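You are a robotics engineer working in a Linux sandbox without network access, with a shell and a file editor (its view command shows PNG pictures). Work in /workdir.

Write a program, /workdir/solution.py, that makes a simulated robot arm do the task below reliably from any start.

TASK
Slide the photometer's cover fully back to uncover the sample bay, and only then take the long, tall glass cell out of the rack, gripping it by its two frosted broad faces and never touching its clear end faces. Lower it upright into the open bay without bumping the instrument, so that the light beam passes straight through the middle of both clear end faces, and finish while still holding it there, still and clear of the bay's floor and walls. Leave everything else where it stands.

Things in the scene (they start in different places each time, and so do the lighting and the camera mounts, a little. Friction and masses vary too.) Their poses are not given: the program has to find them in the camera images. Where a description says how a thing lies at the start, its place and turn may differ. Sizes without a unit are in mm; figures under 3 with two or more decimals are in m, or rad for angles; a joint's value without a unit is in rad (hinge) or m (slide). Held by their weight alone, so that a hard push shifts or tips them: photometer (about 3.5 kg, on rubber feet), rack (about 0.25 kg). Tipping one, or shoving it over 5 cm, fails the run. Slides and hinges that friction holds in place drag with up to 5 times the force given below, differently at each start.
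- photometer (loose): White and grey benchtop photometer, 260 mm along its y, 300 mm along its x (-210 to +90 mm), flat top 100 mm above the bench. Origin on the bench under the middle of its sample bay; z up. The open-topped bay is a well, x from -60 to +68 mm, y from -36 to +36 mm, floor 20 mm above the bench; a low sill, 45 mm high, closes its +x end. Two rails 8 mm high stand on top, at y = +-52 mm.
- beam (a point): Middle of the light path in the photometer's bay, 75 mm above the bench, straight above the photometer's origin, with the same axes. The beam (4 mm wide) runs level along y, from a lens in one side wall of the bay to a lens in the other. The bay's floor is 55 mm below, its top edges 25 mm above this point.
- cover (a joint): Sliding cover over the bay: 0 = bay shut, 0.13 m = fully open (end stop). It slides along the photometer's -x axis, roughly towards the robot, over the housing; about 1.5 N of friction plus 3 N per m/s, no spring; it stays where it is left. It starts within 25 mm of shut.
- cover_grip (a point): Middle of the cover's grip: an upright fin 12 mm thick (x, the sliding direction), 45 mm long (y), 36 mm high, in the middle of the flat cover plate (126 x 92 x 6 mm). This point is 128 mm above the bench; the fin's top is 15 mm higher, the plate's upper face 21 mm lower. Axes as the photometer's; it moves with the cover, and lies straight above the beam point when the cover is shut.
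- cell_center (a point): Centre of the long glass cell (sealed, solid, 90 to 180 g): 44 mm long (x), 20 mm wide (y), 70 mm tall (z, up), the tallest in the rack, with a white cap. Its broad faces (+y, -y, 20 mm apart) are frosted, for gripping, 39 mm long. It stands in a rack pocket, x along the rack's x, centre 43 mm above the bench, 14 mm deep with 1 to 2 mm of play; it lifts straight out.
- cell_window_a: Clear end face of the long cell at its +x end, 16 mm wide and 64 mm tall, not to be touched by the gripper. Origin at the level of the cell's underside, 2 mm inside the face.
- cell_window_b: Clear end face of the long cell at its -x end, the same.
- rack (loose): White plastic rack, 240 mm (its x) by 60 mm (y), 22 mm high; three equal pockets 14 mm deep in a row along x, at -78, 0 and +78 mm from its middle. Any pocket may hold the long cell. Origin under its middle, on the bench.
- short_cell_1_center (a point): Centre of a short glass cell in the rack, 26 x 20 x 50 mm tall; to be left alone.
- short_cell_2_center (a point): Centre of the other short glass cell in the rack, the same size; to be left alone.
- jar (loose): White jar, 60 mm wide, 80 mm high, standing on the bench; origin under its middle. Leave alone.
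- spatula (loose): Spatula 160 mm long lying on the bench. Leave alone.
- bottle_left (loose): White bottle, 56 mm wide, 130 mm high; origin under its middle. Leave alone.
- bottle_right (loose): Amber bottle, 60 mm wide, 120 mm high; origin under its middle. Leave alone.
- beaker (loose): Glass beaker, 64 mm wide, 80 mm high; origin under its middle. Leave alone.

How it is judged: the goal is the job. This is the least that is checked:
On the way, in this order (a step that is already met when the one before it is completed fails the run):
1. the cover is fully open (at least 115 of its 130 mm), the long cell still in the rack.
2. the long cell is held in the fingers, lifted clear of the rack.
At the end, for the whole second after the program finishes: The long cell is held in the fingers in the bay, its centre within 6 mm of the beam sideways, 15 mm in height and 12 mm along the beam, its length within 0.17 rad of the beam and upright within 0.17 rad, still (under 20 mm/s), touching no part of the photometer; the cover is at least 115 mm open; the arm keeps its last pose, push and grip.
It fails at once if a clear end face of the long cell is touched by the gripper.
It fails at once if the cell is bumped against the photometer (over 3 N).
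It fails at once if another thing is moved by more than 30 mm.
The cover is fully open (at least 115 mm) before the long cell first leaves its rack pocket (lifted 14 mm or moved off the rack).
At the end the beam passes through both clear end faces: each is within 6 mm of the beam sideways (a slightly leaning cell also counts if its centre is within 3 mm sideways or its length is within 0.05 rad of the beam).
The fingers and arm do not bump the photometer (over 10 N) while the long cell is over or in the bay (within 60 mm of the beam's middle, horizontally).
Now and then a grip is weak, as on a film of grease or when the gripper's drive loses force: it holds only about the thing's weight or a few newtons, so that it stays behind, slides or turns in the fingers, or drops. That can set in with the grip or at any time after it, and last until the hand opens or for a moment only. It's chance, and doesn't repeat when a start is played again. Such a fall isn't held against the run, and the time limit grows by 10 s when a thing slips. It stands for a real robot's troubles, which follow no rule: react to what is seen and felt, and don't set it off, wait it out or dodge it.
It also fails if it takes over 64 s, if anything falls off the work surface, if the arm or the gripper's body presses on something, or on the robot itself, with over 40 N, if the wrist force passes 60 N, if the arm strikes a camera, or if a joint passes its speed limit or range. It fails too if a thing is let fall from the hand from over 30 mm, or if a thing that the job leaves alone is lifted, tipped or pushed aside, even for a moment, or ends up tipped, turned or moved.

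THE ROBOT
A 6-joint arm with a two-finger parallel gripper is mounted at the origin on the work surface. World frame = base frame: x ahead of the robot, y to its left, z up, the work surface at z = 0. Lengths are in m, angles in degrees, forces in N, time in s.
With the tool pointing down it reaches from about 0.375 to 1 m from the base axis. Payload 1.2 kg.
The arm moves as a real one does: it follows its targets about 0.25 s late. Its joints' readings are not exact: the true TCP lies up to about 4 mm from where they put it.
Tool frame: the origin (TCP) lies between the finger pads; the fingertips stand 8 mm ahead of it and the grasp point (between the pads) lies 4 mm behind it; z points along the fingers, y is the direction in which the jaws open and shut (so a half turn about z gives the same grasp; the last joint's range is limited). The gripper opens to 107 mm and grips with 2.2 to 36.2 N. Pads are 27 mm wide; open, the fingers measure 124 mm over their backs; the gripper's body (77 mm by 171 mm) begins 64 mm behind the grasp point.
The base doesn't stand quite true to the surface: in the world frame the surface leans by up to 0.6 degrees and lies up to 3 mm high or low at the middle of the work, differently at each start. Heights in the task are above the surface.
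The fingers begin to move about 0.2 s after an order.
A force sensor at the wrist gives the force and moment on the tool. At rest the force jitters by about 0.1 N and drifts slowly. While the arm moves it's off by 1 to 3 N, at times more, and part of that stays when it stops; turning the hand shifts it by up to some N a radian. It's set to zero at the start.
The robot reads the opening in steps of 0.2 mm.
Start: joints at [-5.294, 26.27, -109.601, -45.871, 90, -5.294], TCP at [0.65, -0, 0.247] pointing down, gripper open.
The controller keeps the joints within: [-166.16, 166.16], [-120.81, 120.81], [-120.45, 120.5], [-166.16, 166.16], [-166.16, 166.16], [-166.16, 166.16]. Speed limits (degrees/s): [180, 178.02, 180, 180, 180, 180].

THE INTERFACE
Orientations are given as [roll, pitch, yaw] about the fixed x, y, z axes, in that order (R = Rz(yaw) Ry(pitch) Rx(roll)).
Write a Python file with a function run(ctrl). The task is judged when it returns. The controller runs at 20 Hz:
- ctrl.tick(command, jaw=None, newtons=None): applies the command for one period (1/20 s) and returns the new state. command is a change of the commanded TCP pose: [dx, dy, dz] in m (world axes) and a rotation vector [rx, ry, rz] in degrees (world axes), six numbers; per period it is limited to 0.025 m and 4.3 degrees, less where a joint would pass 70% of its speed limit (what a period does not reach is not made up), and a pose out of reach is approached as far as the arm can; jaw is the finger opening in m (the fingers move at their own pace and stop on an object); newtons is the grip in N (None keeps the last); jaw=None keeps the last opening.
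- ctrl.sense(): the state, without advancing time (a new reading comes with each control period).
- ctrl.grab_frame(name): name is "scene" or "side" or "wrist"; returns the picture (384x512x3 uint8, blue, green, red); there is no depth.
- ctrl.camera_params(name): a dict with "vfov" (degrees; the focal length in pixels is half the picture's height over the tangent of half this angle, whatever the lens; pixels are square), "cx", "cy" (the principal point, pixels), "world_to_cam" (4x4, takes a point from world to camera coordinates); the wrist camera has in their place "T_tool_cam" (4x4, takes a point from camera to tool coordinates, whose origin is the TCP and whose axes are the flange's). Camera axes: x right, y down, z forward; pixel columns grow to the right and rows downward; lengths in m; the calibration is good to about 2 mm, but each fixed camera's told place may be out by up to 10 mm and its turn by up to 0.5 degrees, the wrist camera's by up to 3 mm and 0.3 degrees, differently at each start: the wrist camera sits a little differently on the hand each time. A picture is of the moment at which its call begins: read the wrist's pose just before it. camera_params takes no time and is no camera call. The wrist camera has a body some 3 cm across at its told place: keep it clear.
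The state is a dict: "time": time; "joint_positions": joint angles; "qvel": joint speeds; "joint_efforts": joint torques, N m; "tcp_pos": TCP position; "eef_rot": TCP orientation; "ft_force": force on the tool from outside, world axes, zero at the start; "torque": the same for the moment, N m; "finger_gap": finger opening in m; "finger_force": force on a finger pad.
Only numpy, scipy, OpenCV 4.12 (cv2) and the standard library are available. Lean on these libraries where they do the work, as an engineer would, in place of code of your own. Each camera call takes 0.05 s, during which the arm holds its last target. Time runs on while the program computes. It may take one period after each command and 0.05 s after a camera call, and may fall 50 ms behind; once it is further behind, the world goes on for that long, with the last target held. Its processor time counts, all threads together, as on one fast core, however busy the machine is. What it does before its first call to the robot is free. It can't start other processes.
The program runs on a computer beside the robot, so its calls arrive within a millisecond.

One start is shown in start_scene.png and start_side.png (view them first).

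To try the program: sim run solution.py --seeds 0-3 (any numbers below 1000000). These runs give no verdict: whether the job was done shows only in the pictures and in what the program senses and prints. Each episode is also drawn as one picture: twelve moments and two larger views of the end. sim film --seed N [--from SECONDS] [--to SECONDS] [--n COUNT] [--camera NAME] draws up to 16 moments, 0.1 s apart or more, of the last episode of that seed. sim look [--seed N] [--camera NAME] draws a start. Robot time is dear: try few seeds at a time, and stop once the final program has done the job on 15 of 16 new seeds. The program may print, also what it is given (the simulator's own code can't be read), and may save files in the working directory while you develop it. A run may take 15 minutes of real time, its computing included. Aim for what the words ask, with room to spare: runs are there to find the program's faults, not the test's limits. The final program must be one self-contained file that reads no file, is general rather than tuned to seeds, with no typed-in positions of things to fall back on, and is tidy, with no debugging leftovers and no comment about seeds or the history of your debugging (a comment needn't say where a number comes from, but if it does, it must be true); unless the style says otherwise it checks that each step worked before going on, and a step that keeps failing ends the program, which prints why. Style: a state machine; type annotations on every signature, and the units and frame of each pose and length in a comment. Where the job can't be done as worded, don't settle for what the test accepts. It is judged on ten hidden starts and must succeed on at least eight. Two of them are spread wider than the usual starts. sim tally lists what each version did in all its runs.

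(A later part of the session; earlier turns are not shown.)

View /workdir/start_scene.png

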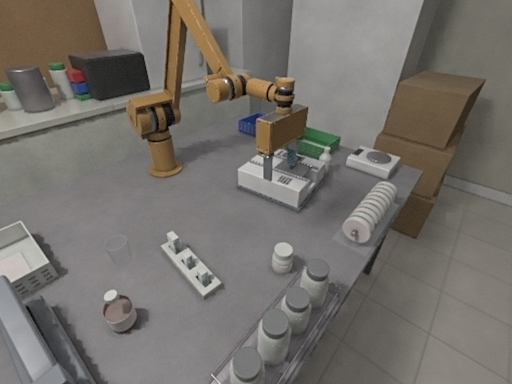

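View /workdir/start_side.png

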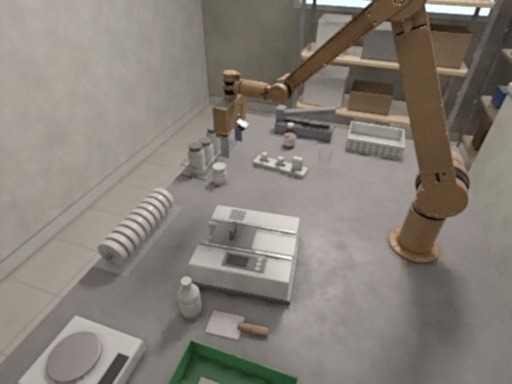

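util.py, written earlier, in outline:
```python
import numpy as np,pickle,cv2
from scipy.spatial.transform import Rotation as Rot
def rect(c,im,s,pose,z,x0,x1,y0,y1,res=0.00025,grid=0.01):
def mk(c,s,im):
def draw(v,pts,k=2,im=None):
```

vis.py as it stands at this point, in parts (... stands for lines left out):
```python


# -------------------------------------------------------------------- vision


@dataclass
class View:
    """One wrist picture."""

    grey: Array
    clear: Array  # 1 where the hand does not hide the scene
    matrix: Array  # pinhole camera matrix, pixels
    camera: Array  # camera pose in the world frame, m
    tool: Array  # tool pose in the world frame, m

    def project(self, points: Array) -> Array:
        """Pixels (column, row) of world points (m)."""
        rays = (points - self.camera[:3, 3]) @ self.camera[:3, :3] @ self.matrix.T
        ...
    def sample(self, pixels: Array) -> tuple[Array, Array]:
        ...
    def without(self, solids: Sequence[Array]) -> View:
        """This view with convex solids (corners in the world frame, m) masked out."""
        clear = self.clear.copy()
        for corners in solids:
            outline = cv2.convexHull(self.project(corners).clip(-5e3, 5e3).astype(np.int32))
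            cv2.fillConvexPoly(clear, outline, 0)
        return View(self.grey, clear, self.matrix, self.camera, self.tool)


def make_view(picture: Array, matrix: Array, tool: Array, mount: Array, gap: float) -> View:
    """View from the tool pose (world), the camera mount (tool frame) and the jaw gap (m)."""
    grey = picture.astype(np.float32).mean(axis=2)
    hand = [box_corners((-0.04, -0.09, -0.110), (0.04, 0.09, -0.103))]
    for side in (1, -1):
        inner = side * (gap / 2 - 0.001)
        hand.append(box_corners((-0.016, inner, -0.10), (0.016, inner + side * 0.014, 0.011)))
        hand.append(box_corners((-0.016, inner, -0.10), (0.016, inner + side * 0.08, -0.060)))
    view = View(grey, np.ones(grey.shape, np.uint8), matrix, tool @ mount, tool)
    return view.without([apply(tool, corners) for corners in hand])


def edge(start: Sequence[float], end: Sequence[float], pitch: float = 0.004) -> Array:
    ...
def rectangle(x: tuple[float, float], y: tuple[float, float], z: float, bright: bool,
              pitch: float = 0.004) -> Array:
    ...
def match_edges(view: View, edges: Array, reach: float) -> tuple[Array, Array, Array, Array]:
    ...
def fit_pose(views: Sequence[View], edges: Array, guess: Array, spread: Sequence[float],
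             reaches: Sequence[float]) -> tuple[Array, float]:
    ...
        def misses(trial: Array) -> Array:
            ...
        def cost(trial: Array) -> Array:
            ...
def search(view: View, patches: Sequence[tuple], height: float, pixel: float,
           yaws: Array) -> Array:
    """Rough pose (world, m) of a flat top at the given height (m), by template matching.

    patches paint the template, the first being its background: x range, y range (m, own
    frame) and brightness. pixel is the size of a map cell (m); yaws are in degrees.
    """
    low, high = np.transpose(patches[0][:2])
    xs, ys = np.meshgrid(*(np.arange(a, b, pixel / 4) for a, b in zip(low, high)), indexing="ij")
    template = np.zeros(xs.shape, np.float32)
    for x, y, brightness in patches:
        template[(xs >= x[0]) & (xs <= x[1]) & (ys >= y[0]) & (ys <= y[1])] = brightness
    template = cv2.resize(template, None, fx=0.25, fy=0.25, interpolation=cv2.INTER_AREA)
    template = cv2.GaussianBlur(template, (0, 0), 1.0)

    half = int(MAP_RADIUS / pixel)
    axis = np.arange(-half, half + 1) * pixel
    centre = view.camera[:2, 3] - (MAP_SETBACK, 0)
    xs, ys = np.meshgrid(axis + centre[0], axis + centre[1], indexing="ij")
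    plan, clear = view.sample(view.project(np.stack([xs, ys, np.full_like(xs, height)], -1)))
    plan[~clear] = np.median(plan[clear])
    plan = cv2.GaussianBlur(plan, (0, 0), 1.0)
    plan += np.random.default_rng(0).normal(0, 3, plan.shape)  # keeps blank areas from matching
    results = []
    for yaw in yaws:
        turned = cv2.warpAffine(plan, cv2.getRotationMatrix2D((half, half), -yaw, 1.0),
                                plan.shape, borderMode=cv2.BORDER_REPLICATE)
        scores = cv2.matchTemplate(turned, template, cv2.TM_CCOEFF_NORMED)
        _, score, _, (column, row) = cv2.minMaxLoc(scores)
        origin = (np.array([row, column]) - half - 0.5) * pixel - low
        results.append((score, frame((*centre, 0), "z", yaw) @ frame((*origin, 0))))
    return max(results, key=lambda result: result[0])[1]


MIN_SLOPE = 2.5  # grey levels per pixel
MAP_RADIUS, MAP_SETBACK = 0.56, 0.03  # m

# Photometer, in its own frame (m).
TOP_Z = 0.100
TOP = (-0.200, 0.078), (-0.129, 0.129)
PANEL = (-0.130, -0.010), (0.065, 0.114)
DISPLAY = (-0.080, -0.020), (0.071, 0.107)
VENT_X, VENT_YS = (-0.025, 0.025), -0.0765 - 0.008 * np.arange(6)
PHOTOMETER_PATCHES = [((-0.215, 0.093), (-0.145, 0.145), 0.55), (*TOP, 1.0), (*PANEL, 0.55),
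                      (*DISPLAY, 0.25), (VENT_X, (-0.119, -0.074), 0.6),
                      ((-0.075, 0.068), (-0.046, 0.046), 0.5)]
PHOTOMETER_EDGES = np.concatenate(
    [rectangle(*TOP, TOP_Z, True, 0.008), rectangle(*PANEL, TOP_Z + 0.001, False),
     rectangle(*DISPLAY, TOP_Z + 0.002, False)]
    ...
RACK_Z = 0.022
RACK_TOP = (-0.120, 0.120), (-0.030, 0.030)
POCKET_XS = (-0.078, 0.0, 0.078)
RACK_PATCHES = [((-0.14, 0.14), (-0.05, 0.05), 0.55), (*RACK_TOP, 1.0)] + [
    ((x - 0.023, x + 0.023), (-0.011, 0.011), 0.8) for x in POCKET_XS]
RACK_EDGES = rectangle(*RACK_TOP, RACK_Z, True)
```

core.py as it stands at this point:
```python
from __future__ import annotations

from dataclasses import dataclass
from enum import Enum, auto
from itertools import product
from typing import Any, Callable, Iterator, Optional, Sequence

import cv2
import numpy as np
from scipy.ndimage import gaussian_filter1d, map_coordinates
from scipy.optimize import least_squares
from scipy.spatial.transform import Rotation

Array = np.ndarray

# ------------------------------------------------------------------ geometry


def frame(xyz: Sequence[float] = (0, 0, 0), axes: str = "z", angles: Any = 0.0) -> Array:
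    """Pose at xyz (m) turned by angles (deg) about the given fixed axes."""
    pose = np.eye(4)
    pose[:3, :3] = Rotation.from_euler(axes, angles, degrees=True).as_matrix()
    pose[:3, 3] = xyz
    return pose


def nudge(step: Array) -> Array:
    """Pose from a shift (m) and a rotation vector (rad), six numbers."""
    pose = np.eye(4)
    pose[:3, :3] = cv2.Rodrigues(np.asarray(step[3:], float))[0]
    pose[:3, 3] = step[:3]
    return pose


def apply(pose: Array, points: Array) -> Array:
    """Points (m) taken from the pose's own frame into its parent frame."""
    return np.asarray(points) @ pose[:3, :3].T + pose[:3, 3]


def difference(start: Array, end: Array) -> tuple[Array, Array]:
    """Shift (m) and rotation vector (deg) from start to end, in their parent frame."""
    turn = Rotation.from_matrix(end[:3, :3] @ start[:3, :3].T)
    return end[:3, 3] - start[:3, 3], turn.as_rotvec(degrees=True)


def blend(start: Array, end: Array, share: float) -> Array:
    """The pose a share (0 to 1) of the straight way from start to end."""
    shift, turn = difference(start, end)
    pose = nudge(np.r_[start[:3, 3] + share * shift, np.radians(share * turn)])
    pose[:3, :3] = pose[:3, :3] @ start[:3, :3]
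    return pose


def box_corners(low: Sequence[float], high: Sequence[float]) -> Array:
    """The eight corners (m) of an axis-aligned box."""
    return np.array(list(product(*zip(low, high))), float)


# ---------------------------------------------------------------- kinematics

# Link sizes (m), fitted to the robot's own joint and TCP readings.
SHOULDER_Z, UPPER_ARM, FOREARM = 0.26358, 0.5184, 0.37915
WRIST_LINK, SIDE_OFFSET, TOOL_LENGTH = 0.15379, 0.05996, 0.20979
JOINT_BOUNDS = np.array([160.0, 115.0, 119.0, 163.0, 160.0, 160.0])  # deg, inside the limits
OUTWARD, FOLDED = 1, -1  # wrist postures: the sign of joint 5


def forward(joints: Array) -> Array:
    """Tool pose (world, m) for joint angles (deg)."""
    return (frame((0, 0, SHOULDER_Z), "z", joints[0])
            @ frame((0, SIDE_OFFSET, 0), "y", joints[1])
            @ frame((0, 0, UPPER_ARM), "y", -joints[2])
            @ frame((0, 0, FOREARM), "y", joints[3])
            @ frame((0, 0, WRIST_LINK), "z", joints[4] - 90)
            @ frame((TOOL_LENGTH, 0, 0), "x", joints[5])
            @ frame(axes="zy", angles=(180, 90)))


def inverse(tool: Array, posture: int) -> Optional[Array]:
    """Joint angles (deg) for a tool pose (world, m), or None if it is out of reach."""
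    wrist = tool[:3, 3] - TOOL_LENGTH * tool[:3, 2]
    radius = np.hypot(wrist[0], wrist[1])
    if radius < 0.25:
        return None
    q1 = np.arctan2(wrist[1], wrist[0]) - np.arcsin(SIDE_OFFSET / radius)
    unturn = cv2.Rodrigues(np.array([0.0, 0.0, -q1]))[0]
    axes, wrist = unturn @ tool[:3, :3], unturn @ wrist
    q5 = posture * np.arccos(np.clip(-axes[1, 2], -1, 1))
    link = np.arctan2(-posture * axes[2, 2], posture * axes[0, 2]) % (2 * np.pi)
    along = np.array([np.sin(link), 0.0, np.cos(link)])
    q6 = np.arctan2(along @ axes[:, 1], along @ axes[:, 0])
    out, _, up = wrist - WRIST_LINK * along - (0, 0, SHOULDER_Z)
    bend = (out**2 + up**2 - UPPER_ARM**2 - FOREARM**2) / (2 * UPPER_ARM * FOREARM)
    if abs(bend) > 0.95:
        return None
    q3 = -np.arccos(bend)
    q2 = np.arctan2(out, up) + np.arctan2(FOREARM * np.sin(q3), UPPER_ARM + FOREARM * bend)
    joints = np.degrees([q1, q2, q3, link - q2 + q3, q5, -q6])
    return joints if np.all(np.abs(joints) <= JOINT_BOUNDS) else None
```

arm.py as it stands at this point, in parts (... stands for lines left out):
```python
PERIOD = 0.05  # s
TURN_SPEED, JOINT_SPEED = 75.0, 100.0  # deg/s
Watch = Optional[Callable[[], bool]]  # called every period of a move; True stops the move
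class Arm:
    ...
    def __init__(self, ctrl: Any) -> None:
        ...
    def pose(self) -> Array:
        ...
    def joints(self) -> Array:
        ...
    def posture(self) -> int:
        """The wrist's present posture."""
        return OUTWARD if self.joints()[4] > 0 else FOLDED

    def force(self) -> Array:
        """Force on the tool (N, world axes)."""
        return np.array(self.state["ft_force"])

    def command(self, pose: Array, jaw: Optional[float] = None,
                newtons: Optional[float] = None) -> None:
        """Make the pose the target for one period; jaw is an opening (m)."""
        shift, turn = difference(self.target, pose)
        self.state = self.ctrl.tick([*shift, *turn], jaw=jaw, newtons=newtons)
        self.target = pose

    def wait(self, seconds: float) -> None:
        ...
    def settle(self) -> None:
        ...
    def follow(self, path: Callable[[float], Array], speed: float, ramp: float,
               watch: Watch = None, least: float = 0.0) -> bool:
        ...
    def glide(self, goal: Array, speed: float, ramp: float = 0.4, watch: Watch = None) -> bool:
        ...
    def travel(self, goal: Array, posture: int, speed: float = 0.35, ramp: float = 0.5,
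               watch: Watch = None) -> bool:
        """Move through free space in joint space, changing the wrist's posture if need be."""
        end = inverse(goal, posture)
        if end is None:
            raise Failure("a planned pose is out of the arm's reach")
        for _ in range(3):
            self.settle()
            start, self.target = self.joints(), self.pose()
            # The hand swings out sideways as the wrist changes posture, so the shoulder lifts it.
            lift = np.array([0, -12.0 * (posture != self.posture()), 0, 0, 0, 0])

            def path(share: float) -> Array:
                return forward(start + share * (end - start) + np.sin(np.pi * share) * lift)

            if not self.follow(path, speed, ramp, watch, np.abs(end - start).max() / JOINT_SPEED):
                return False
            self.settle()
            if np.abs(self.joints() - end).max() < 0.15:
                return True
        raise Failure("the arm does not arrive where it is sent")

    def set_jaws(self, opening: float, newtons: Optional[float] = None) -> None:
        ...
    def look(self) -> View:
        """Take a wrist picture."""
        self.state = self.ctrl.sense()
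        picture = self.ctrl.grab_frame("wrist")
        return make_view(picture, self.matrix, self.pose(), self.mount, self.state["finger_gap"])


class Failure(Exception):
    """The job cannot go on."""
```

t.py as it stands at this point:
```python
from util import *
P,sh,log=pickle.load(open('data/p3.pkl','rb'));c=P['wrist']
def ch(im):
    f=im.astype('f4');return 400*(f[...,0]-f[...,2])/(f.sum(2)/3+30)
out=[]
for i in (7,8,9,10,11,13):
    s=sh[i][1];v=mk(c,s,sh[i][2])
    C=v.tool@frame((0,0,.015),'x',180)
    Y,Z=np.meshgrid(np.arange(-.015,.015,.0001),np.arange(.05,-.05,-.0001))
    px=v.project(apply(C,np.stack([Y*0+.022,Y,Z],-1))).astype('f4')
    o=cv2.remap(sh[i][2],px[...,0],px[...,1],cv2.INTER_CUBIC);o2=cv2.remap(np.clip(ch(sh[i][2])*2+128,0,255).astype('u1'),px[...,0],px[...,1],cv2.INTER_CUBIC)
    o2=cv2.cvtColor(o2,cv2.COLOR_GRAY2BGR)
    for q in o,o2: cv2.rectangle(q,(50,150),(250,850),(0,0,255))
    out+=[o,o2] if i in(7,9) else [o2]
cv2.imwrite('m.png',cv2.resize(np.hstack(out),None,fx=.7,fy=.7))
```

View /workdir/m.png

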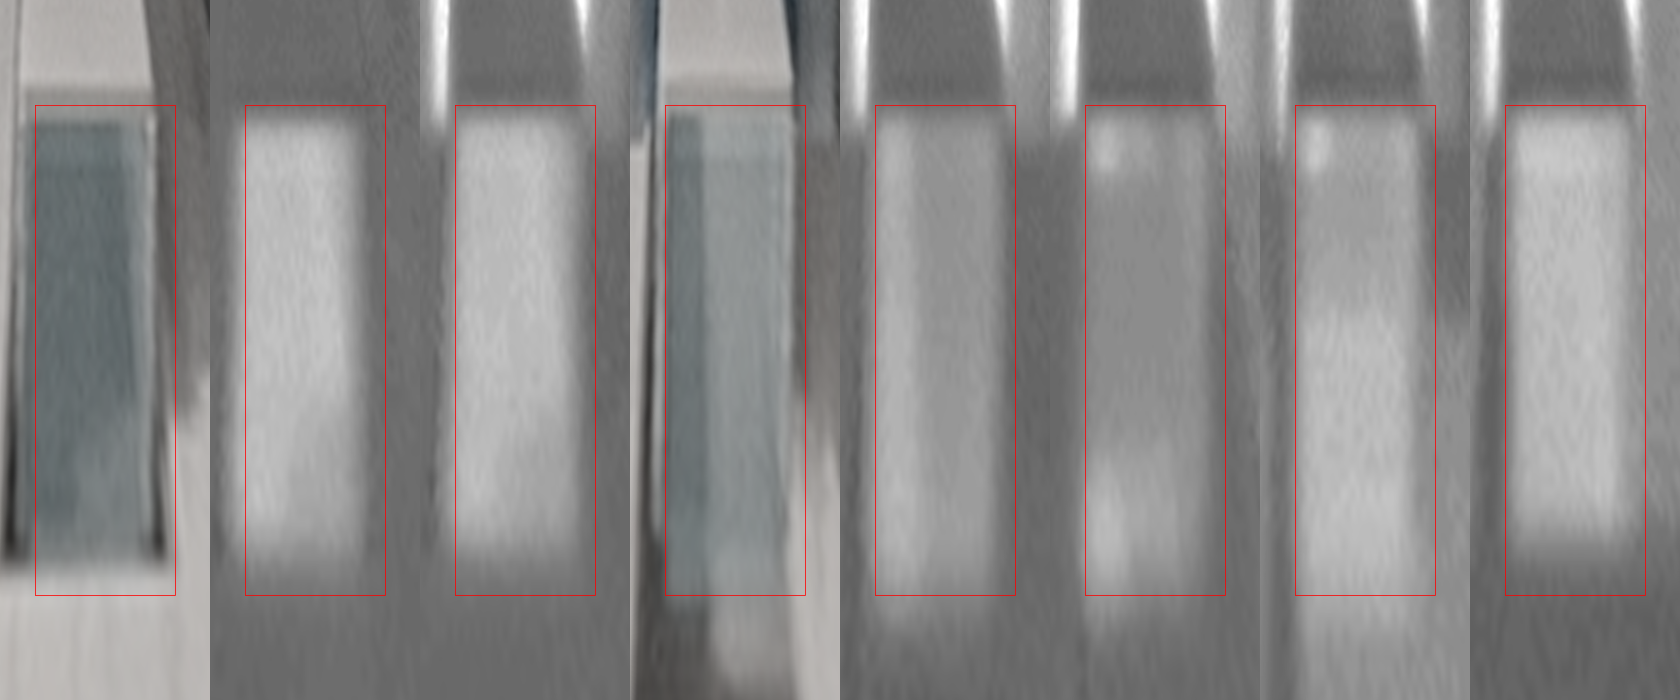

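```bash
cd /workdir; cat > head.py <<'E'
"""Open the photometer's cover, then hold the long glass cell in its beam.

All things are found in wrist-camera pictures: a template search gives a rough pose, and an
edge model is then aligned with closer views. The job itself is the state machine in Job.

Conventions: a pose is a 4x4 matrix that takes points from a thing's own frame into the frame
named beside it. Lengths are in m, angles in degrees and forces in N unless marked otherwise.

Reach: in its start posture the arm cannot point the tool down at bench height nearer than
about 0.62 m from its base. With the wrist folded back under the forearm it covers the nearer
part of the bench, so every step is planned for whichever of the two postures reaches.
"""
E
python3 - <<'E'
s=open('vis.py').read()
s=s[:s.index('MIN_SLOPE = 2.5')].rstrip()+'\n'
s=s.replace('''vision


@dataclass''','''vision

MIN_SLOPE = 2.5  # weakest edge, grey levels per pixel
MAP_RADIUS = 0.56  # half the side of the searched square under the camera, m


@dataclass''')
s=s.replace("view.camera[:2, 3] - (MAP_SETBACK, 0)","view.camera[:2, 3]")
s=s.replace('''    grey: Array
''','''    grey: Array
    blue: Array  # blue less red, relative to brightness: picks out the pads and clear glass
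''')
s=s.replace('''        return View(self.grey, clear, self.matrix, self.camera, self.tool)
''','''        return replace(self, clear=clear)

    def tinted(self) -> View:
        """This view with blueness in place of brightness, and nothing masked out."""
        return replace(self, grey=self.blue, clear=np.ones_like(self.clear))
''')
s=s.replace('''    grey = picture.astype(np.float32).mean(axis=2)
''','''    blue, green, red = cv2.split(picture.astype(np.float32))
    grey = (blue + green + red) / 3
''').replace("View(grey, np.ones(grey.shape, np.uint8), matrix, tool @ mount, tool)","View(grey, 400 * (blue - red) / (grey + 30), np.ones(grey.shape, np.uint8),\n                matrix, tool @ mount, tool)")
s=s.replace("0.08, -0.060","0.08, -0.062").replace("(-0.016, inner, -0.10), (0.016, inner + side * 0.08","(-0.012, inner, -0.10), (0.012, inner + side * 0.08")
open('vis.py','w').write(s)
s=open('core.py').read().replace("import dataclass","import dataclass, replace")
open('core.py','w').write(s)
E
cat > things.py <<'E'


# ---------------------------------------------------------------- the things

# Photometer, in its own frame (m). The markings on its top were measured in wrist pictures.
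TOP_Z, COVER_Z, BEAM_Z, COVER_TRAVEL = 0.100, 0.107, 0.075, 0.130
TOP = (-0.200, 0.078), (-0.129, 0.129)
PANEL = (-0.130, -0.010), (0.065, 0.115)
DISPLAY = (-0.080, -0.020), (0.072, 0.108)
VENT_X, VENT_YS = (-0.025, 0.025), -0.076 - 0.008 * np.arange(6)
HOUSING = box_corners((-0.21, -0.13, 0), (0.09, 0.13, TOP_Z))
PHOTOMETER_PATCHES = [((-0.215, 0.093), (-0.145, 0.145), 0.55), (*TOP, 1.0), (*PANEL, 0.55),
                      (*DISPLAY, 0.25), (VENT_X, (-0.118, -0.074), 0.6),
                      ((-0.075, 0.078), (-0.046, 0.046), 0.5)]
PHOTOMETER_EDGES = np.concatenate(
    [rectangle(*TOP, TOP_Z, True, 0.008), rectangle(*PANEL, TOP_Z + 0.001, False),
     rectangle(*DISPLAY, TOP_Z + 0.002, False)]
    + [rectangle(VENT_X, (y - 0.0018, y + 0.0018), TOP_Z, False, 0.012) for y in VENT_YS])

# Rack, in its own frame (m).
RACK_Z, CELL_Z = 0.022, 0.043
RACK_TOP = (-0.120, 0.120), (-0.030, 0.030)
POCKET_XS = (-0.078, 0.0, 0.078)
RACK_PATCHES = [((-0.14, 0.14), (-0.05, 0.05), 0.55), (*RACK_TOP, 1.0)] + [
    ((x - 0.023, x + 0.023), (-0.011, 0.011), 0.8) for x in POCKET_XS]
RACK_EDGES = rectangle(*RACK_TOP, RACK_Z, True)

# Long cell, about its centre (m), +x being the end that faces the wrist camera.
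CELL_HALF = np.array([0.022, 0.010, 0.035])
CELL = box_corners(-CELL_HALF, CELL_HALF)
WINDOW_TOP = edge((0.022, 0.0065, 0.031), (0.022, -0.0065, 0.031), 0.001)
WINDOW_EDGES = np.concatenate([WINDOW_TOP,
                               edge((0.022, -0.0085, 0.031), (0.022, -0.0085, -0.02)),
                               edge((0.022, 0.0085, -0.02), (0.022, 0.0085, 0.031))])

# Standard errors of a pose along and about its own axes (3 x m, 3 x rad).
ROUGH = (0.02, 0.02, 0.004, 0.007, 0.007, 0.1)
NEAR = (0.005, 0.005, 0.003, 0.005, 0.005, 0.02)
SHIFT_ONLY = (0.002, 0.003, 0.002, 1e-5, 1e-5, 1e-5)


def level(pose: Array) -> Array:
    """The pose (world, m) stood upright."""
    return frame(pose[:3, 3], "z", np.degrees(np.arctan2(pose[1, 0], pose[0, 0])))


def pad_edges(gap: float) -> Array:
    """Edge samples (tool frame, m) where the pads end against the scene, for a jaw gap (m)."""
    edges = []
    for side in (1, -1):
        y = side * gap / 2
        outline = [(0.013, y + side * 0.003, 0.008), (0.013, y, 0.008), (-0.013, y, 0.008),
                   (-0.013, y, -0.038), (-0.013, y + side * 0.003, -0.038)][::side]
        edges += [edge(a, b, 0.002) for a, b in zip(outline, outline[1:])]
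    return np.concatenate(edges)


def cover_opening(view: View, photometer: Array) -> float:
    """How far (m) the cover is open, from the dark plate's two ends against the white top."""
    openings = np.arange(0, COVER_TRAVEL + 0.006, 0.0005)
    xs, ys = np.meshgrid(-openings, (-0.043, -0.040, 0.040, 0.043), indexing="ij")

    def brightness(offset: float) -> Array:
        points = np.stack([xs + offset, ys, np.full_like(xs, COVER_Z)], axis=-1)
        values, clear = view.sample(view.project(apply(photometer, points)))
        return np.where(clear, values, np.nan)

    steps = sum(np.nan_to_num(brightness(end * 0.0642) - brightness(end * 0.0618))
                for end in (1, -1))
    return float(openings[steps.mean(axis=1).argmax()])


def cap_contrasts(view: View, rack: Array) -> Array:
    """For each pocket, how strongly a long cell's white cap stands out against the bench.

    The view must look at the rack (world pose, m) obliquely across its width: a short cell
    then ends well below the line where the long cell's cap does.
    """
    away = -np.sign(apply(np.linalg.inv(rack), view.camera[:3, 3])[1])

    def brightness(x: float, y: float) -> float:
        strip = product(x + np.linspace(-0.017, 0.017, 12), away * (y + np.linspace(-2e-3, 2e-3, 3)),
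                        [CELL_Z + CELL_HALF[2]])
        return float(view.sample(view.project(apply(rack, np.array(list(strip)))))[0].mean())

    return np.array([brightness(x, 0.005) - brightness(x, 0.016) for x in POCKET_XS])


def window_shift(view: View, cell: Array) -> float:
    """Pixels between the cap's edge and where the cell's pose (world, m) puts it."""
    expected = apply(cell, WINDOW_TOP)
    pixels, left, _, found = match_edges(view.tinted(), expected, 4)
    shifts = ((pixels - view.project(expected[:, 0])) * left).sum(axis=1)
    return float(np.median(shifts[found])) if found.mean() > 0.5 else np.inf


# ------------------------------------------------------------------ planning

GRASP_DEPTH = 0.004  # the grasp point lies this far behind the TCP, m
GRIP_ABOVE_CENTRE = 0.014  # so that the cell hangs from the pads and the hand stays high, m
LEANS = (0, 10, 20, 30)  # deg, towards the camera's side of the hand


def hand_at(base: Array, xyz: Sequence[float], turn: float = 0.0, lean: float = 0.0) -> Array:
    """Tool pose (world) pointing down at xyz (m) in the frame base, turned, then leant (deg)."""
    return base @ frame(xyz, "z", turn) @ frame(axes="xy", angles=(180, lean))


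def shifted(pose: Array, x: float = 0.0, y: float = 0.0, z: float = 0.0) -> Array:
    """The pose (world) moved along the world's axes (m)."""
    return frame((x, y, z)) @ pose


def reaches(poses: Sequence[Array], posture: int) -> bool:
    """Whether all the tool poses (world, m) can be had in this wrist posture."""
    return all(inverse(pose, posture) is not None for pose in poses)


def viewpoint(base: Array, xyz: Sequence[float], distance: float) -> Array:
    """Folded-wrist tool pose (world) a distance (m) above xyz (m, in the frame base).

    The camera is on the robot's side; the hand swings towards the robot as far as reach needs.
    """
    x, y, z = apply(base, xyz)
    pivot = frame((x, y, z), "z", np.degrees(np.arctan2(y, x)))
    turn = 180 if base[:3, 0] @ pivot[:3, 0] > 0 else 0
    above = np.linalg.inv(pivot) @ shifted(hand_at(base, xyz, turn), z=distance)
    for swing in range(0, 50, 5):
        pose = pivot @ frame(axes="y", angles=-swing) @ above
        if reaches([pose], FOLDED):
            return pose
    raise Failure("no viewpoint is within reach")


@dataclass
class Transfer:
    """How the cell is taken and carried."""

    cell: Array  # the standing cell, world frame, m
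    grip: Array  # the tool, in the cell's frame, m
    take_posture: int
    bay_turn: float  # yaw of the cell in the photometer's frame, deg
    bay_posture: int
    height: float  # of the carried cell's centre above the bench, m

    def grasp(self, rise: float = 0.0) -> Array:
        """Tool pose (world) on the standing cell, or straight above it by rise (m)."""
        return shifted(self.cell @ self.grip, z=rise)

    def raised(self, bench: float) -> Array:
        """Tool pose (world) at carrying height over a bench at z = bench (m), within easy reach."""
        pose = self.grasp(bench + self.height - self.cell[2, 3])
        if self.take_posture == FOLDED:
            pose[:2, 3] *= min(1.0, 0.62 / np.hypot(*pose[:2, 3]))
        return pose

    def in_bay(self, photometer: Array, height: float) -> Array:
        """Pose (world) of the cell with its centre at a height (m) over the bay's middle."""
        return photometer @ frame((0, 0, height), "z", self.bay_turn)


HOVER = 0.052  # rise from the grasp that puts the fingertips above the cell's cap, m
LIFT = 0.060  # rise from the grasp that puts the cell above its neighbours, m
CARRY_HEIGHTS = (0.195, 0.165)  # of the cell's centre: clearing the cover's fin, or the rails, m


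def plan_transfer(cell: Array, photometer: Array, posture: int) -> Transfer:
    """The simplest transfer of the cell into the bay (world poses, m) that the arm can make."""
    options = []
    for turn, lean, take, bay_turn, bay, height in product(
            (0, 180), LEANS[:3], (FOLDED, OUTWARD), (90, -90), (FOLDED, OUTWARD), CARRY_HEIGHTS):
        grip = (hand_at(np.eye(4), (0, 0, GRIP_ABOVE_CENTRE), 0, lean) @ frame((0, 0, GRASP_DEPTH)))
        cost = 10 * (take != bay) + 5 * (take != posture) + lean / 10 + (height < CARRY_HEIGHTS[0])
        options.append((cost, Transfer(cell @ frame(angles=turn), grip, take, bay_turn, bay, height)))
    for _, group in groupby(sorted(options, key=lambda option: option[0]), lambda option: option[0]):
        feasible = [(wrist_turn, plan) for _, plan in group
                    if (wrist_turn := check_transfer(plan, photometer)) is not None]
        if feasible:
            return min(feasible, key=lambda option: option[0])[1]
    raise Failure("the arm cannot reach both the cell and the bay")


def check_transfer(plan: Transfer, photometer: Array) -> Optional[float]:
    """How far (deg) the last joint is turned in all, or None if the plan cannot be carried out."""
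    takes = [plan.grasp(-0.005), plan.grasp(LIFT + 0.005), plan.raised(photometer[2, 3])]
    bays = [plan.in_bay(photometer, z) @ plan.grip for z in (BEAM_Z - 0.02, plan.height + 0.005)]
    if not (reaches(takes, plan.take_posture) and reaches(bays, plan.bay_posture)):
        return None
    start, end = inverse(takes[-1], plan.take_posture), inverse(bays[-1], plan.bay_posture)
    if plan.height < CARRY_HEIGHTS[0] and plan.take_posture == plan.bay_posture:
        fin = apply(photometer, (-COVER_TRAVEL, 0, 0))
        way = np.array([forward(joints)[:2, 3] for joints in np.linspace(start, end, 25)])
        if np.linalg.norm(way - fin[:2], axis=1).min() < 0.07:
            return None
    return float(abs(start[5]) + abs(end[5] - start[5]))
E
sed -i 's/from itertools import product/from itertools import groupby, product/; s/, Iterator//' core.py
cat > job.py <<'E'


# ------------------------------------------------------------------- the job

SURVEY_SPOTS = ((0.50, -0.05, 0.50), (0.52, 0.08, 0.56), (0.50, -0.18, 0.54))  # TCP, world, m
GOOD_FIT = 0.55  # least share of the visible edges that must agree with a fitted pose
PUSH_Z, CLEAR_Z = 0.128, 0.168  # TCP heights over the bench: on the fin, and above it, m
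PUSH_START = 0.032  # TCP x in the photometer's frame, ahead of the shut cover's fin, m
PUSH_END = -COVER_TRAVEL + 0.006 + 0.0125  # the same, with the fin at its end stop, m
JAW_PUSH, JAW_OPEN = 0.012, 0.050  # m
GRIP_FORCE, TIGHT_FORCE = 22.0, 36.0  # N
TRIES = 4  # times a state may be entered


class State(Enum):
    SURVEY = auto()
    INSPECT = auto()
    OPEN_COVER = auto()
    FIND_CELL = auto()
    GRASP = auto()
    LIFT = auto()
    CARRY = auto()
    LOWER = auto()
    CONFIRM = auto()
    SLIPPED = auto()
    DONE = auto()


class Job:
    """The state machine: each state's method does one step, checks it and names the next."""

    def __init__(self, arm: Arm) -> None:
        self.arm = arm
        self.visits: Counter[State] = Counter()
        self.photometer = np.eye(4)  # world frame, m
        self.rack = np.eye(4)  # world frame, m
        self.plan: Transfer
        self.held = np.eye(4)  # the gripped cell, in the tool frame, m

    def run(self) -> None:
        """Step through the states until the job is done."""
        state = State.SURVEY
        while state is not State.DONE:
            self.visits[state] += 1
            if self.visits[state] > TRIES:
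                raise Failure(f"step {state.name} keeps failing")
            self.report(state.name)
            state = getattr(self, state.name.lower())()

    def report(self, text: str) -> None:
        """Print a line of the log."""
        print(f"{self.arm.state['time']:5.1f} s  {text}")

    def survey(self) -> State:
        """From high up, calibrate the camera on the pads and find the photometer and the rack."""
        arm = self.arm
        spot = SURVEY_SPOTS[(self.visits[State.SURVEY] - 1) % len(SURVEY_SPOTS)]
        arm.travel(hand_at(np.eye(4), spot), OUTWARD)
        view = arm.look()
        pads, share = fit_pose([view.tinted()], pad_edges(arm.state["finger_gap"]), view.tool,
                               SHIFT_ONLY, (7, 3, 2))
        if share > GOOD_FIT:
            arm.mount = np.linalg.inv(pads) @ view.camera
            view = replace(view, camera=view.tool @ arm.mount)

        guess = search(view, PHOTOMETER_PATCHES, TOP_Z, 0.005, np.arange(-84, 85, 3))
        self.photometer, share = fit_pose([view], PHOTOMETER_EDGES, guess, ROUGH, (5, 3, 2))
        view = view.without([apply(self.photometer, HOUSING)])
        guess = search(view, RACK_PATCHES, RACK_Z, 0.005, np.arange(-90, 90, 3))
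        self.rack, rack_share = fit_pose([view], RACK_EDGES, guess, ROUGH, (5, 3, 2))
        return State.INSPECT if min(share, rack_share) > GOOD_FIT else State.SURVEY

    def refit_photometer(self, view: View, reaches: Sequence[float] = (6, 3, 2)) -> bool:
        """Improve the photometer's pose from a close view; False if the model does not fit."""
        pose, share = fit_pose([view], PHOTOMETER_EDGES, level(self.photometer), NEAR, reaches)
        if share > GOOD_FIT:
            self.photometer = level(pose)
        return share > GOOD_FIT

    def inspect(self) -> State:
        """Look at the photometer from straight above."""
        self.arm.travel(viewpoint(level(self.photometer), (-0.02, 0, TOP_Z), 0.15), FOLDED)
        fits = self.refit_photometer(self.arm.look(), (8, 4, 2))
        return State.OPEN_COVER if fits else State.SURVEY

    def open_cover(self) -> State:
        """Push the fin back with the fingers' edges until the end stop is felt."""
        arm = self.arm
        stops = ((PUSH_START, CLEAR_Z), (PUSH_START, PUSH_Z), (PUSH_END - 0.015, PUSH_Z),
                 (PUSH_END + 0.02, CLEAR_Z + 0.02))
        for (posture, turn), lean in product(((FOLDED, 180), (OUTWARD, 0)), LEANS):
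            if reaches([hand_at(self.photometer, (x + 0.003, 0, z + 0.003), turn, lean)
                        for x, z in stops], posture):
                break
        else:
            raise Failure("the cover is out of reach")

        def at(x: float, z: float) -> Array:
            # A leaning finger meets the fin's top edge further back than an upright one.
            return hand_at(self.photometer, (x + 0.0003 * lean, 0, z), turn, lean)

        arm.command(arm.target, JAW_PUSH)
        arm.travel(at(*stops[0]), posture)
        self.refit_photometer(arm.look())
        if not arm.glide(at(*stops[1]), 0.08, watch=arm.guard(10.0)):
            arm.glide(at(*stops[0]), 0.1)
            return State.INSPECT
        felt = False
        if arm.glide(at(PUSH_END + 0.008, PUSH_Z), 0.07, watch=arm.guard(18.0)):
            arm.wait(0.1)
            felt = not arm.glide(at(*stops[2]), 0.009, 0.05, self.end_stop_watch())
        arm.command(shifted(arm.pose(), *(0.006 * self.photometer[:3, 0])))
        arm.glide(at(*stops[3]), 0.15)
        arm.settle()
        view = arm.look()
        self.refit_photometer(view)
        opening = cover_opening(view, self.photometer)
        self.report(f"cover seen {1000 * opening:.0f} mm open, end stop felt: {felt}")
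        # Glare can hide the plate's ends, so feeling the stop on a repeated push also counts.
        if opening > COVER_TRAVEL - 0.003 or (felt and self.visits[State.OPEN_COVER] > 1):
            return State.FIND_CELL
        return State.OPEN_COVER

    def end_stop_watch(self) -> Watch:
        """A watch that fires when the push rises above the cover's steady drag."""
        pushes: list[float] = []

        def watch() -> bool:
            pushes.append(self.arm.force() @ self.photometer[:3, 0])
            return pushes[-1] > np.median(pushes) + 2.0

        return watch

    def find_cell(self) -> State:
        """Look at the rack from above and from one side, and pick the tall cell's pocket."""
        arm = self.arm
        arm.command(arm.target, JAW_OPEN)
        rack = level(self.rack)
        if rack[:2, 0] @ rack[:2, 3] < 0:
            rack = rack @ frame(angles=180)
        side = 1 if self.visits[State.FIND_CELL] % 2 else -1
        arm.travel(viewpoint(rack, (0.06, side * 0.17, RACK_Z), 0.21), FOLDED)
        oblique = arm.look()
        arm.travel(viewpoint(rack, (0.03, 0, RACK_Z), 0.18), FOLDED)
        rack, share = fit_pose([arm.look()], RACK_EDGES, rack, NEAR, (8, 4, 2))
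        if share < GOOD_FIT:
            return State.FIND_CELL
        self.rack = level(rack)
        contrasts = cap_contrasts(oblique, self.rack)
        second, best = np.argsort(contrasts)[-2:]
        self.report(f"cap contrast in each pocket: {contrasts.round()}")
        if contrasts[best] < max(contrasts[second], 0) + 12:
            return State.FIND_CELL
        cell = self.rack @ frame((POCKET_XS[best], 0, CELL_Z))
        self.plan = plan_transfer(cell, self.photometer, arm.posture())
        return State.GRASP

    def grasp(self) -> State:
        """Centre the hand over the cell, go down and close on the frosted faces."""
        arm, plan = self.arm, self.plan
        arm.travel(plan.grasp(HOVER), plan.take_posture)
        cell, share = fit_pose([arm.look().tinted()], WINDOW_EDGES, plan.cell,
                               (0.002, 0.003, 0.0005, 1e-5, 1e-5, 1e-5), (5, 3, 2))
        if share < GOOD_FIT:
            arm.glide(plan.raised(self.photometer[2, 3]), 0.2)
            return State.FIND_CELL
        plan.cell = cell
        if arm.glide(plan.grasp(), 0.08, watch=arm.guard(8.0)):
            arm.settle()
            arm.set_jaws(0.0, GRIP_FORCE)
            view = arm.look()
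            cell, share = fit_pose([view.tinted()], WINDOW_EDGES, plan.cell, SHIFT_ONLY, (4, 2))
            self.held = np.linalg.inv(view.tool) @ cell
            if share > GOOD_FIT and abs(arm.state["finger_gap"] - 2 * CELL_HALF[1]) < 0.002:
                return State.LIFT
            arm.set_jaws(JAW_OPEN)
        arm.glide(plan.grasp(HOVER), 0.1)
        return State.GRASP

    def slipping(self) -> bool:
        """Whether the cell has moved in the fingers or left them.

        As a watch it takes a picture after every period, which halves the speed of the move.
        """
        view = self.arm.look()
        return (self.arm.state["finger_gap"] < 0.016
                or abs(window_shift(view, view.tool @ self.held)) > 2.5)

    def lift(self) -> State:
        """Draw the cell straight out of its pocket and raise it to carrying height."""
        arm, plan = self.arm, self.plan
        lifted = (arm.glide(plan.grasp(LIFT), 0.16, 0.35, self.slipping)
                  and arm.glide(plan.raised(self.photometer[2, 3]), 0.3, 0.3, self.slipping))
        return State.CARRY if lifted else State.SLIPPED

    def tool_for(self, height: float) -> Array:
        """Tool pose (world) that puts the held cell's centre at a height (m) over the bay."""
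        return self.plan.in_bay(self.photometer, height) @ np.linalg.inv(self.held)

    def carry(self) -> State:
        """Bring the cell over the bay and check the photometer's pose from there."""
        arm, plan = self.arm, self.plan
        if not arm.travel(self.tool_for(plan.height), plan.bay_posture, 0.45, 0.35, self.slipping):
            return State.SLIPPED
        return State.LOWER if self.sight_bay() else State.CARRY

    def sight_bay(self) -> bool:
        """Refit the photometer past the held cell; False if the model does not fit."""
        view = self.arm.look()
        return self.refit_photometer(view.without([apply(view.tool @ self.held, 1.15 * CELL)]))

    def lower(self) -> State:
        """Line the cell up above the rails, then lower it into the beam."""
        arm = self.arm
        guard = arm.guard(6.0)
        for height in (CARRY_HEIGHTS[1] - 0.01, BEAM_Z):
            if not arm.glide(self.tool_for(height), 0.12, 0.25, lambda: guard() or self.slipping()):
                if self.slipping():
                    return State.SLIPPED
                arm.glide(self.tool_for(self.plan.height), 0.1)
                return State.CARRY
        return State.CONFIRM

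    def confirm(self) -> State:
        """Check by sight that the cell rests in the beam, and trim its place until it does."""
        arm = self.arm
        arm.settle()
        fits = self.sight_bay()
        if self.slipping():
            return State.SLIPPED
        error = apply(np.linalg.inv(self.photometer), (arm.pose() @ self.held)[:3, 3]) - (0, 0, BEAM_Z)
        self.report(f"cell off the beam's middle by {(1000 * error).round(1)} mm "
                    "(sideways, along, up)")
        if fits and np.all(np.abs(error) < (0.001, 0.002, 0.003)):
            return State.DONE
        goal = shifted(arm.target, *(self.photometer[:3, :3] @ -error))
        return State.CONFIRM if arm.glide(goal, 0.03, 0.15, self.slipping) else State.SLIPPED

    def slipped(self) -> State:
        arm = self.arm
        arm.command(arm.target, newtons=TIGHT_FORCE)
        for _ in range(15):
            arm.look()
            arm.wait(0.05)
        raise Failure("slip")


def run(ctrl: Any) -> None:
    """Do the job, and print how it ended."""
    job = Job(Arm(ctrl))
    try:
        job.run()
        job.report("done: the cell is held in the beam")
    except Failure as failure:
        job.report(f"stopped: {failure}")
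E
python3 - <<'E'
s=open('core.py').read().replace("from dataclasses","from collections import Counter\nfrom dataclasses")
s=s.replace("Array = np.ndarray\n",'Array = np.ndarray\n\n\nclass Failure(Exception):\n    """The job cannot go on."""\n\n')
open('core.py','w').write(s)
s=open('arm.py').read()
s=s[:s.index('\n\nclass Failure')]
s=s.replace('''    def command(self''','''    def guard(self, newtons: float) -> Callable[[], bool]:
        """A watch that fires when the force on the tool has changed by so much from now."""
        start = self.force()
        return lambda: bool(np.linalg.norm(self.force() - start) > newtons)

    def command(self''',1)
s=s.replace('''        for _ in range(3):
            self.settle()
            start, self.target = self.joints(), self.pose()
''','''        for _ in range(3):
            start = inverse(self.target, self.posture(), np.inf)
''').replace('''            if np.abs(self.joints() - end).max() < 0.15:
                return True
''','''            if np.abs(self.joints() - end).max() < 0.3:
                return True
            self.wait(0.3)
            self.target = self.pose()
''')
open('arm.py','w').write(s)
s=open('core.py').read()
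s=s.replace('''def inverse(tool: Array, posture: int) -> Optional[Array]:
    """Joint angles (deg) for a tool pose (world, m), or None if it is out of reach."""''','''def inverse(tool: Array, posture: int, slack: float = 0.0) -> Optional[Array]:
    """Joint angles (deg) for a tool pose (world, m), or None if it is out of reach.

    slack (deg) widens the joints' bounds.
    """''').replace("<= JOINT_BOUNDS)","<= JOINT_BOUNDS + slack)")
open('core.py','w').write(s)
s=open('arm.py').read().replace("end = inverse(goal, posture)","end = inverse(goal, posture, 1.0)")
open('arm.py','w').write(s)
E
cat > dev.py <<'E'

import pickle, os
_run=run; _fit=fit_pose
FITS=[]
def fit_pose(views,edges,guess,*a):
    T,s=_fit(views,edges,guess,*a);d=np.linalg.inv(guess)@T
    FITS.append((len(SH)-1,edges,guess,T,s))
    print('        fit',len(edges),np.r_[T[:3,3]*1000,np.degrees(np.arctan2(T[1,0],T[0,0]))].round(1),'d',(d[:3,3]*1000).round(1),round(s,2));return T,s
_plan=plan_transfer
def plan_transfer(*a):
    p=_plan(*a);print('        plan r',np.hypot(*p.cell[:2,3]).round(3),np.hypot(*a[1][:2,3]).round(3),'lean',np.degrees(np.arcsin(p.grip[0,2])).round(),p.take_posture,p.bay_posture,p.bay_turn,p.height);return p
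_ws=window_shift;WS=[]
def window_shift(*a):
    r=_ws(*a);WS.append(round(r,1));return r
SH=[]
def run(ctrl):
    np.set_printoptions(suppress=True,linewidth=200)
    log=[];SH.clear();FITS.clear();WS.clear()
    class C:
        def __getattr__(s,n): return getattr(ctrl,n)
        def tick(s,*a,**k): r=ctrl.tick(*a,**k);log.append(r);return r
        def grab_frame(s,n):
            st=ctrl.sense();im=ctrl.grab_frame(n);SH.append((n,st,im));return im
    try: _run(C())
    finally:
        c=ctrl.camera_params('wrist');k=f"{int(c['vfov']*1e4)}";print('data',k,'shift',min(WS,default=0),max(WS,default=0),WS[-6:])
        pickle.dump(({'wrist':c},SH,log,FITS),open(f'/workdir/data/r{k}.pkl','wb'))
E
cat > build.sh <<'E'
cat head.py core.py vis.py things.py arm.py job.py > solution.py; cat solution.py dev.py > d.py
E
sh build.sh
python3 - <<'E'
s=open('util.py').read()
import re
s=re.sub(r"exec\(open.*\n","from solution import *\n",s);open('util.py','w').write(s)
E
cat > t.py <<'E'
from util import *
for f,ii in (('p3',(0,1,5,7)),('p1',(2,3,4,7)),('p2',(2,5,8))):
  d=pickle.load(open(f'data/{f}.pkl','rb'));c=d[0]['wrist'];sh=d[1]
  for i in ii:
    s=sh[i][1];v=mk(c,s,sh[i][2]);T,q=fit_pose([v.tinted()],pad_edges(s['finger_gap']),v.tool,SHIFT_ONLY,(7,3,2));print(f,i,show(np.linalg.inv(v.tool)@T),q)
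cv2.imwrite('m.png',draw(v,apply(T,pad_edges(s['finger_gap'])[:,0]),4,sh[i][2])[800:1300,400:1600])
d=pickle.load(open(f'data/p3.pkl','rb'));c=d[0]['wrist'];sh=d[1]
for i in (6,7,8,9,10,11,12,13):
    v=mk(c,*sh[i][1:]);C=v.tool@frame((0,0,.015+.06*(i==6)),'x',180);T,q=fit_pose([v.tinted()],WINDOW_EDGES,C,SHIFT_ONLY,(4,2));print(show(np.linalg.inv(C)@T),q,window_shift(v,C))
for i in (1,2,3):
    v=mk(c,*sh[i][1:]);T,q=fit_pose([v],PHOTOMETER_EDGES,frame((.5955,.084,0),'z',-16),NEAR,(6,3,2));print(cover_opening(v,T),q)
E
python3 t.py
```

View /workdir/m.png

```text
p3 0 [ 0.65  1.92 -3.29  0.   -0.   -0.  ] 0.7142857142857143
p3 1 [ 0.1   2.05 -1.92  0.   -0.   -0.  ] 0.7619047619047619
p3 5 [ 0.08  1.63 -2.55  0.   -0.   -0.  ] 0.9047619047619048
p3 7 [ 0.23  1.57 -2.31  0.   -0.   -0.  ] 0.8095238095238095
p1 2 [ 2.31  1.78 -4.49  0.   -0.   -0.  ] 0.9166666666666666
p1 3 [ 2.31  1.73 -4.64  0.   -0.   -0.  ] 0.8928571428571429
p1 4 [ 2.04  1.96 -3.63  0.   -0.   -0.  ] 0.7261904761904762
p1 7 [ 2.24  1.86 -4.39  0.   -0.   -0.  ] 0.8928571428571429
p2 2 [ 2.    1.71 -4.24  0.   -0.   -0.  ] 0.8928571428571429
p2 5 [ 1.81  1.79 -4.27  0.   -0.   -0.  ] 0.8928571428571429
p2 8 [ 1.94  1.8  -4.17  0.   -0.   -0.  ] 0.9285714285714286
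[-0.63 -2.33  0.85 -0.   -0.   -0.  ] 0.8108108108108109 -1.1632180064916546
[-0.46 -2.35  0.5  -0.   -0.   -0.  ] 0.7297297297297297 -1.1818248778581648
[-0.23 -1.39  1.66 -0.   -0.    0.  ] 0.972972972972973 -1.7843857854604583
[-0.49 -1.34  1.47 -0.   -0.   -0.  ] 0.7837837837837838 -2.04535759612919
[-0.59 -1.21  1.6   0.   -0.   -0.  ] 0.918918918918919 -2.3506453335285094
[-0.72 -1.    1.29 -0.   -0.   -0.  ] 0.918918918918919 -2.3826618418097545
[-1.61 -0.72 -0.4  -0.    0.   -0.  ] 0.7297297297297297 -2.2954188734293077
[-1.36 -0.62 -0.21 -0.    0.   -0.  ] 0.8918918918918919 -2.073873452842248
0.004 0.9313432835820895
0.003 0.9250936329588015
0.124 0.9483870967741935
```

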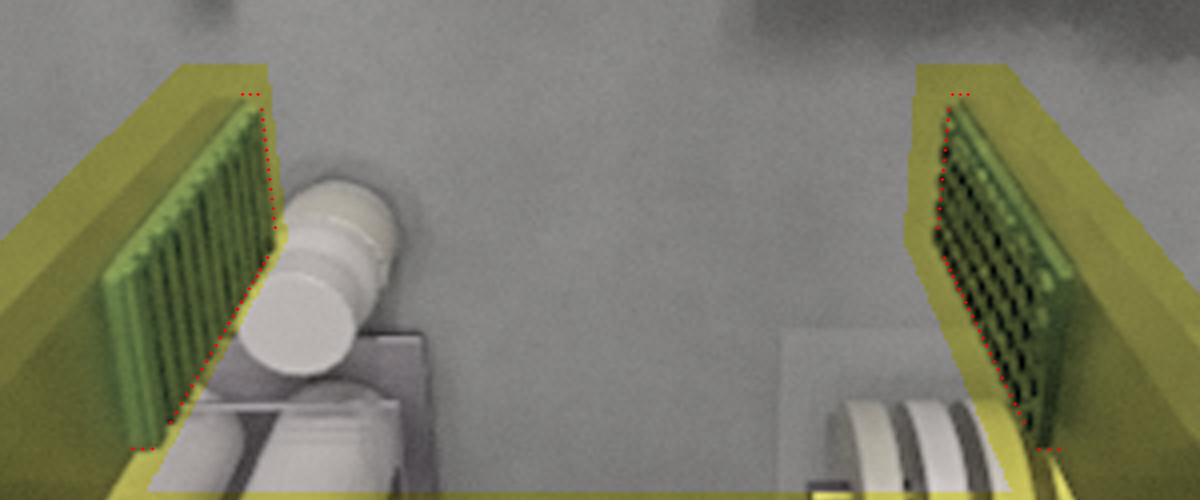

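```bash
cd /workdir; python3 - <<'E'
s=open('things.py').read()
s=s.replace("y = side * gap / 2\n","y = side * (gap / 2 + 0.0008)\n").replace("(0.013, y + side * 0.003, 0.008), (0.013, y, 0.008), (-0.013, y, 0.008)","(0.012, y + side * 0.003, 0.007), (0.012, y, 0.007), (-0.013, y, 0.007)")
s=s.replace("SHIFT_ONLY = (0.002, 0.003, 0.002, 1e-5, 1e-5, 1e-5)","LEVEL_SHIFT = (0.003, 0.003, 1e-4, 1e-5, 1e-5, 1e-5)")
open('things.py','w').write(s)
s=open('job.py').read().replace("SHIFT_ONLY","LEVEL_SHIFT").replace("plan.cell,\n                               (0.002, 0.003, 0.0005, 1e-5, 1e-5, 1e-5), (5, 3, 2))","plan.cell, LEVEL_SHIFT, (5, 3, 2))")
open('job.py','w').write(s)
E
sh build.sh; sim run d.py --seeds 1-4
```

```text
seed 1: ran (33.19 s, 0.34 s of it while the program computed)
  peaks (forces smoothed over 0.04 s; joint_speed as a share of its limit): {'wrist_N': 11.18, 'joint_speed': 0.27}
  printed:
      0.0 s  SURVEY
            fit 80 [500.  -48.8 499.9   0. ] d [-0.5 -1.2 -0. ] 0.79
            fit 348 [676.6 144.8  -5.1  16. ] d [ 3.7 -0.2 -5.1] 0.97
            fit 150 [ 408.8 -174.     3.4    9.4] d [ 0.5 -4.4  3.4] 1.0
      2.0 s  INSPECT
            fit 348 [680.8 142.6  -5.9  16.1] d [ 3.4 -3.3 -0.7] 0.96
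      8.3 s  OPEN_COVER
            fit 348 [680.5 142.   -5.3  16.2] d [-0.4 -0.4  0.5] 0.88
            fit 348 [680.2 143.3  -4.7  16.2] d [0.2 1.4 0.7] 0.94
     16.1 s  cover seen 130 mm open, end stop felt: True
     16.1 s  FIND_CELL
            fit 150 [ 407.2 -175.1   -1.3    9.3] d [-1.7 -0.8 -4.7] 1.0
     19.7 s  cap contrast in each pocket: [ -8.  59. -12.]
            plan r 0.443 0.695 lean 0.0 -1 1 90 0.195
     19.7 s  GRASP
            fit 37 [ 409.1 -173.6   41.7 -170.7] d [-2.  -1.1  0. ] 0.78
            fit 37 [ 409.1 -173.6   41.7 -170.7] d [-0.   0.1  0. ] 0.68
     23.2 s  LIFT
     25.7 s  CARRY
     30.3 s  SLIPPED
     31.9 s  stopped: slip
    data 710380 shift -0.8 inf [-0.1, 0.1, -0.4, -0.1, -0.5, inf]
seed 2: ran (35.05 s, 0.2 s of it while the program computed)
  peaks (forces smoothed over 0.04 s; joint_speed as a share of its limit): {'wrist_N': 10.6, 'joint_speed': 0.28}
  printed:
      0.0 s  SURVEY
            fit 80 [498.9 -51.2 499.9   0. ] d [-1.5  1.2  0. ] 0.84
            fit 348 [582.4 252.1  -4.2 -13.4] d [-0.4  4.1 -4.2] 0.97
            fit 150 [ 421.9 -324.5    2.6  -23.2] d [-2.9  5.4  2.6] 0.56
      2.1 s  INSPECT
            fit 348 [585.6 252.9  -4.5 -13.5] d [ 2.9  1.5 -0.3] 0.89
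      8.3 s  OPEN_COVER
            fit 348 [585.2 252.2  -4.5 -13.5] d [-0.2 -0.8 -0. ] 0.77
            fit 348 [585.5 253.2  -3.7 -13.5] d [0.1 1.  0.8] 0.97
     16.1 s  cover seen 132 mm open, end stop felt: True
     16.1 s  FIND_CELL
            fit 150 [ 417.  -334.6   -3.4  -23.2] d [ -0.6 -11.2  -6. ] 0.91
     20.2 s  cap contrast in each pocket: [-10. -11.  92.]
            plan r 0.61 0.638 lean 0.0 -1 -1 -90 0.195
     20.2 s  GRASP
            fit 37 [ 487.9 -365.8   39.6  156.8] d [0.6 0.7 0. ] 0.89
            fit 37 [ 487.1 -365.5   39.6  156.8] d [ 0.8  0.  -0. ] 0.92
     23.7 s  LIFT
     26.3 s  CARRY
            fit 348 [584.7 254.   -3.2 -13.4] d [-1.   0.6  0.5] 0.78
     30.4 s  LOWER
     33.3 s  CONFIRM
            fit 348 [584.5 253.3  -3.6 -13.5] d [ 0.  -0.7 -0.5] 0.82
     33.7 s  cell off the beam's middle by [0.  0.8 0.9] mm (sideways, along, up)
     33.7 s  done: the cell is held in the beam
    data 710380 shift -1.0 0.6 [-0.2, -0.2, -0.4, -0.6, -0.4, -0.5]
seed 3: ran (35.59 s, 0.34 s of it while the program computed)
  peaks (forces smoothed over 0.04 s; joint_speed as a share of its limit): {'wrist_N': 8.09, 'joint_speed': 0.28}
  printed:
      0.0 s  SURVEY
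            fit 80 [500.7 -50.4 499.6   0. ] d [-0.   0.3 -0. ] 0.74
            fit 348 [630.6 104.   -4.9   3.5] d [ 1.9  0.6 -4.9] 0.96
            fit 150 [ 456.  -249.8   -4.6  -31. ] d [-2.3  1.  -4.6] 0.63
      1.9 s  INSPECT
            fit 348 [632.1 102.5  -5.1   3.6] d [ 1.5 -1.6 -0.3] 0.95
      8.3 s  OPEN_COVER
            fit 348 [631.6 102.3  -4.8   3.6] d [-0.5 -0.2  0.3] 0.88
            fit 348 [631.5 103.6  -4.1   3.6] d [-0.   1.3  0.7] 0.91
     15.9 s  cover seen 132 mm open, end stop felt: True
     15.9 s  FIND_CELL
            fit 150 [ 450.1 -255.4   -6.5  -31.1] d [-2.2 -7.9 -1.9] 1.0
     19.4 s  cap contrast in each pocket: [-17.  80. -17.]
            plan r 0.517 0.64 lean 0.0 -1 -1 -90 0.195
     19.4 s  GRASP
            fit 37 [ 451.2 -255.3   36.5  148.9] d [-0.9 -0.7  0. ] 0.65
            fit 37 [ 450.8 -255.3   36.5  148.9] d [0.4 0.2 0. ] 0.76
     22.9 s  LIFT
     25.6 s  CARRY
            fit 348 [632.  103.   -5.2   3.6] d [ 0.4 -0.6 -1.1] 0.73
     30.1 s  LOWER
     33.0 s  CONFIRM
            fit 348 [630.9 102.5  -3.7   3.3] d [-1.1 -0.4  1.4] 0.88
     33.4 s  cell off the beam's middle by [ 1.1  0.4 -1. ] mm (sideways, along, up)
     33.8 s  CONFIRM
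            fit 348 [631.  102.5  -3.7   3.3] d [0.1 0.  0. ] 0.89
     34.2 s  cell off the beam's middle by [-0.1 -0.  -0.7] mm (sideways, along, up)
     34.2 s  done: the cell is held in the beam
    data 710380 shift -1.4 0.3 [-0.6, -0.4, -0.6, -0.7, -0.6, -0.6]
seed 4: ran (33.42 s, 0.23 s of it while the program computed)
  peaks (forces smoothed over 0.04 s; joint_speed as a share of its limit): {'wrist_N': 10.52, 'joint_speed': 0.26}
  printed:
      0.0 s  SURVEY
            fit 80 [501.6 -51.1 500.1   0. ] d [1.  1.1 0. ] 0.69
            fit 348 [595.5 290.6  -2.  -13.6] d [ 4.6  5.4 -2. ] 0.95
            fit 150 [ 403.3 -156.2    1.    -5.1] d [ 4. -1.  1.] 1.0
      2.0 s  INSPECT
            fit 348 [600.6 289.6  -4.8 -13.5] d [ 5.3  0.2 -2.8] 0.93
      8.6 s  OPEN_COVER
            fit 348 [600.4 288.6  -4.3 -13.5] d [-0.  -1.1  0.5] 0.88
            fit 348 [600.9 289.6  -3.7 -13.5] d [0.2 1.2 0.6] 0.9
     16.2 s  cover seen 130 mm open, end stop felt: True
     16.2 s  FIND_CELL
            fit 150 [ 402.  -156.6   -1.1   -5.3] d [-1.3 -0.6 -2.2] 0.95
     20.0 s  cap contrast in each pocket: [-4. -3. 56.]
            plan r 0.507 0.667 lean 0.0 -1 -1 -90 0.165
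     20.0 s  GRASP
            fit 37 [ 481.3 -164.2   41.9  174.7] d [-1.6  0.2  0. ] 1.0
            fit 37 [ 481.1 -165.    41.9  174.7] d [0.1 0.8 0. ] 0.86
     23.5 s  LIFT
     25.8 s  CARRY
            fit 348 [599.9 291.   -4.4 -13.3] d [-1.3  1.1 -0.7] 0.77
     29.3 s  LOWER
     31.7 s  CONFIRM
            fit 348 [600.2 291.1  -4.1 -13.5] d [0.3 0.2 0.3] 0.84
     32.1 s  cell off the beam's middle by [-0.3 -0.2  0.2] mm (sideways, along, up)
     32.1 s  done: the cell is held in the beam
    data 710380 shift -0.5 0.4 [-0.1, -0.1, -0.2, -0.2, -0.1, -0.2]
seed 1 drawn, picture: /workdir/pics/film_8_1.png
seed 2 drawn, picture: /workdir/pics/film_8_2.png
seed 3 drawn, picture: /workdir/pics/film_8_3.png
seed 4 drawn, picture: /workdir/pics/film_8_4.png
4 run
```

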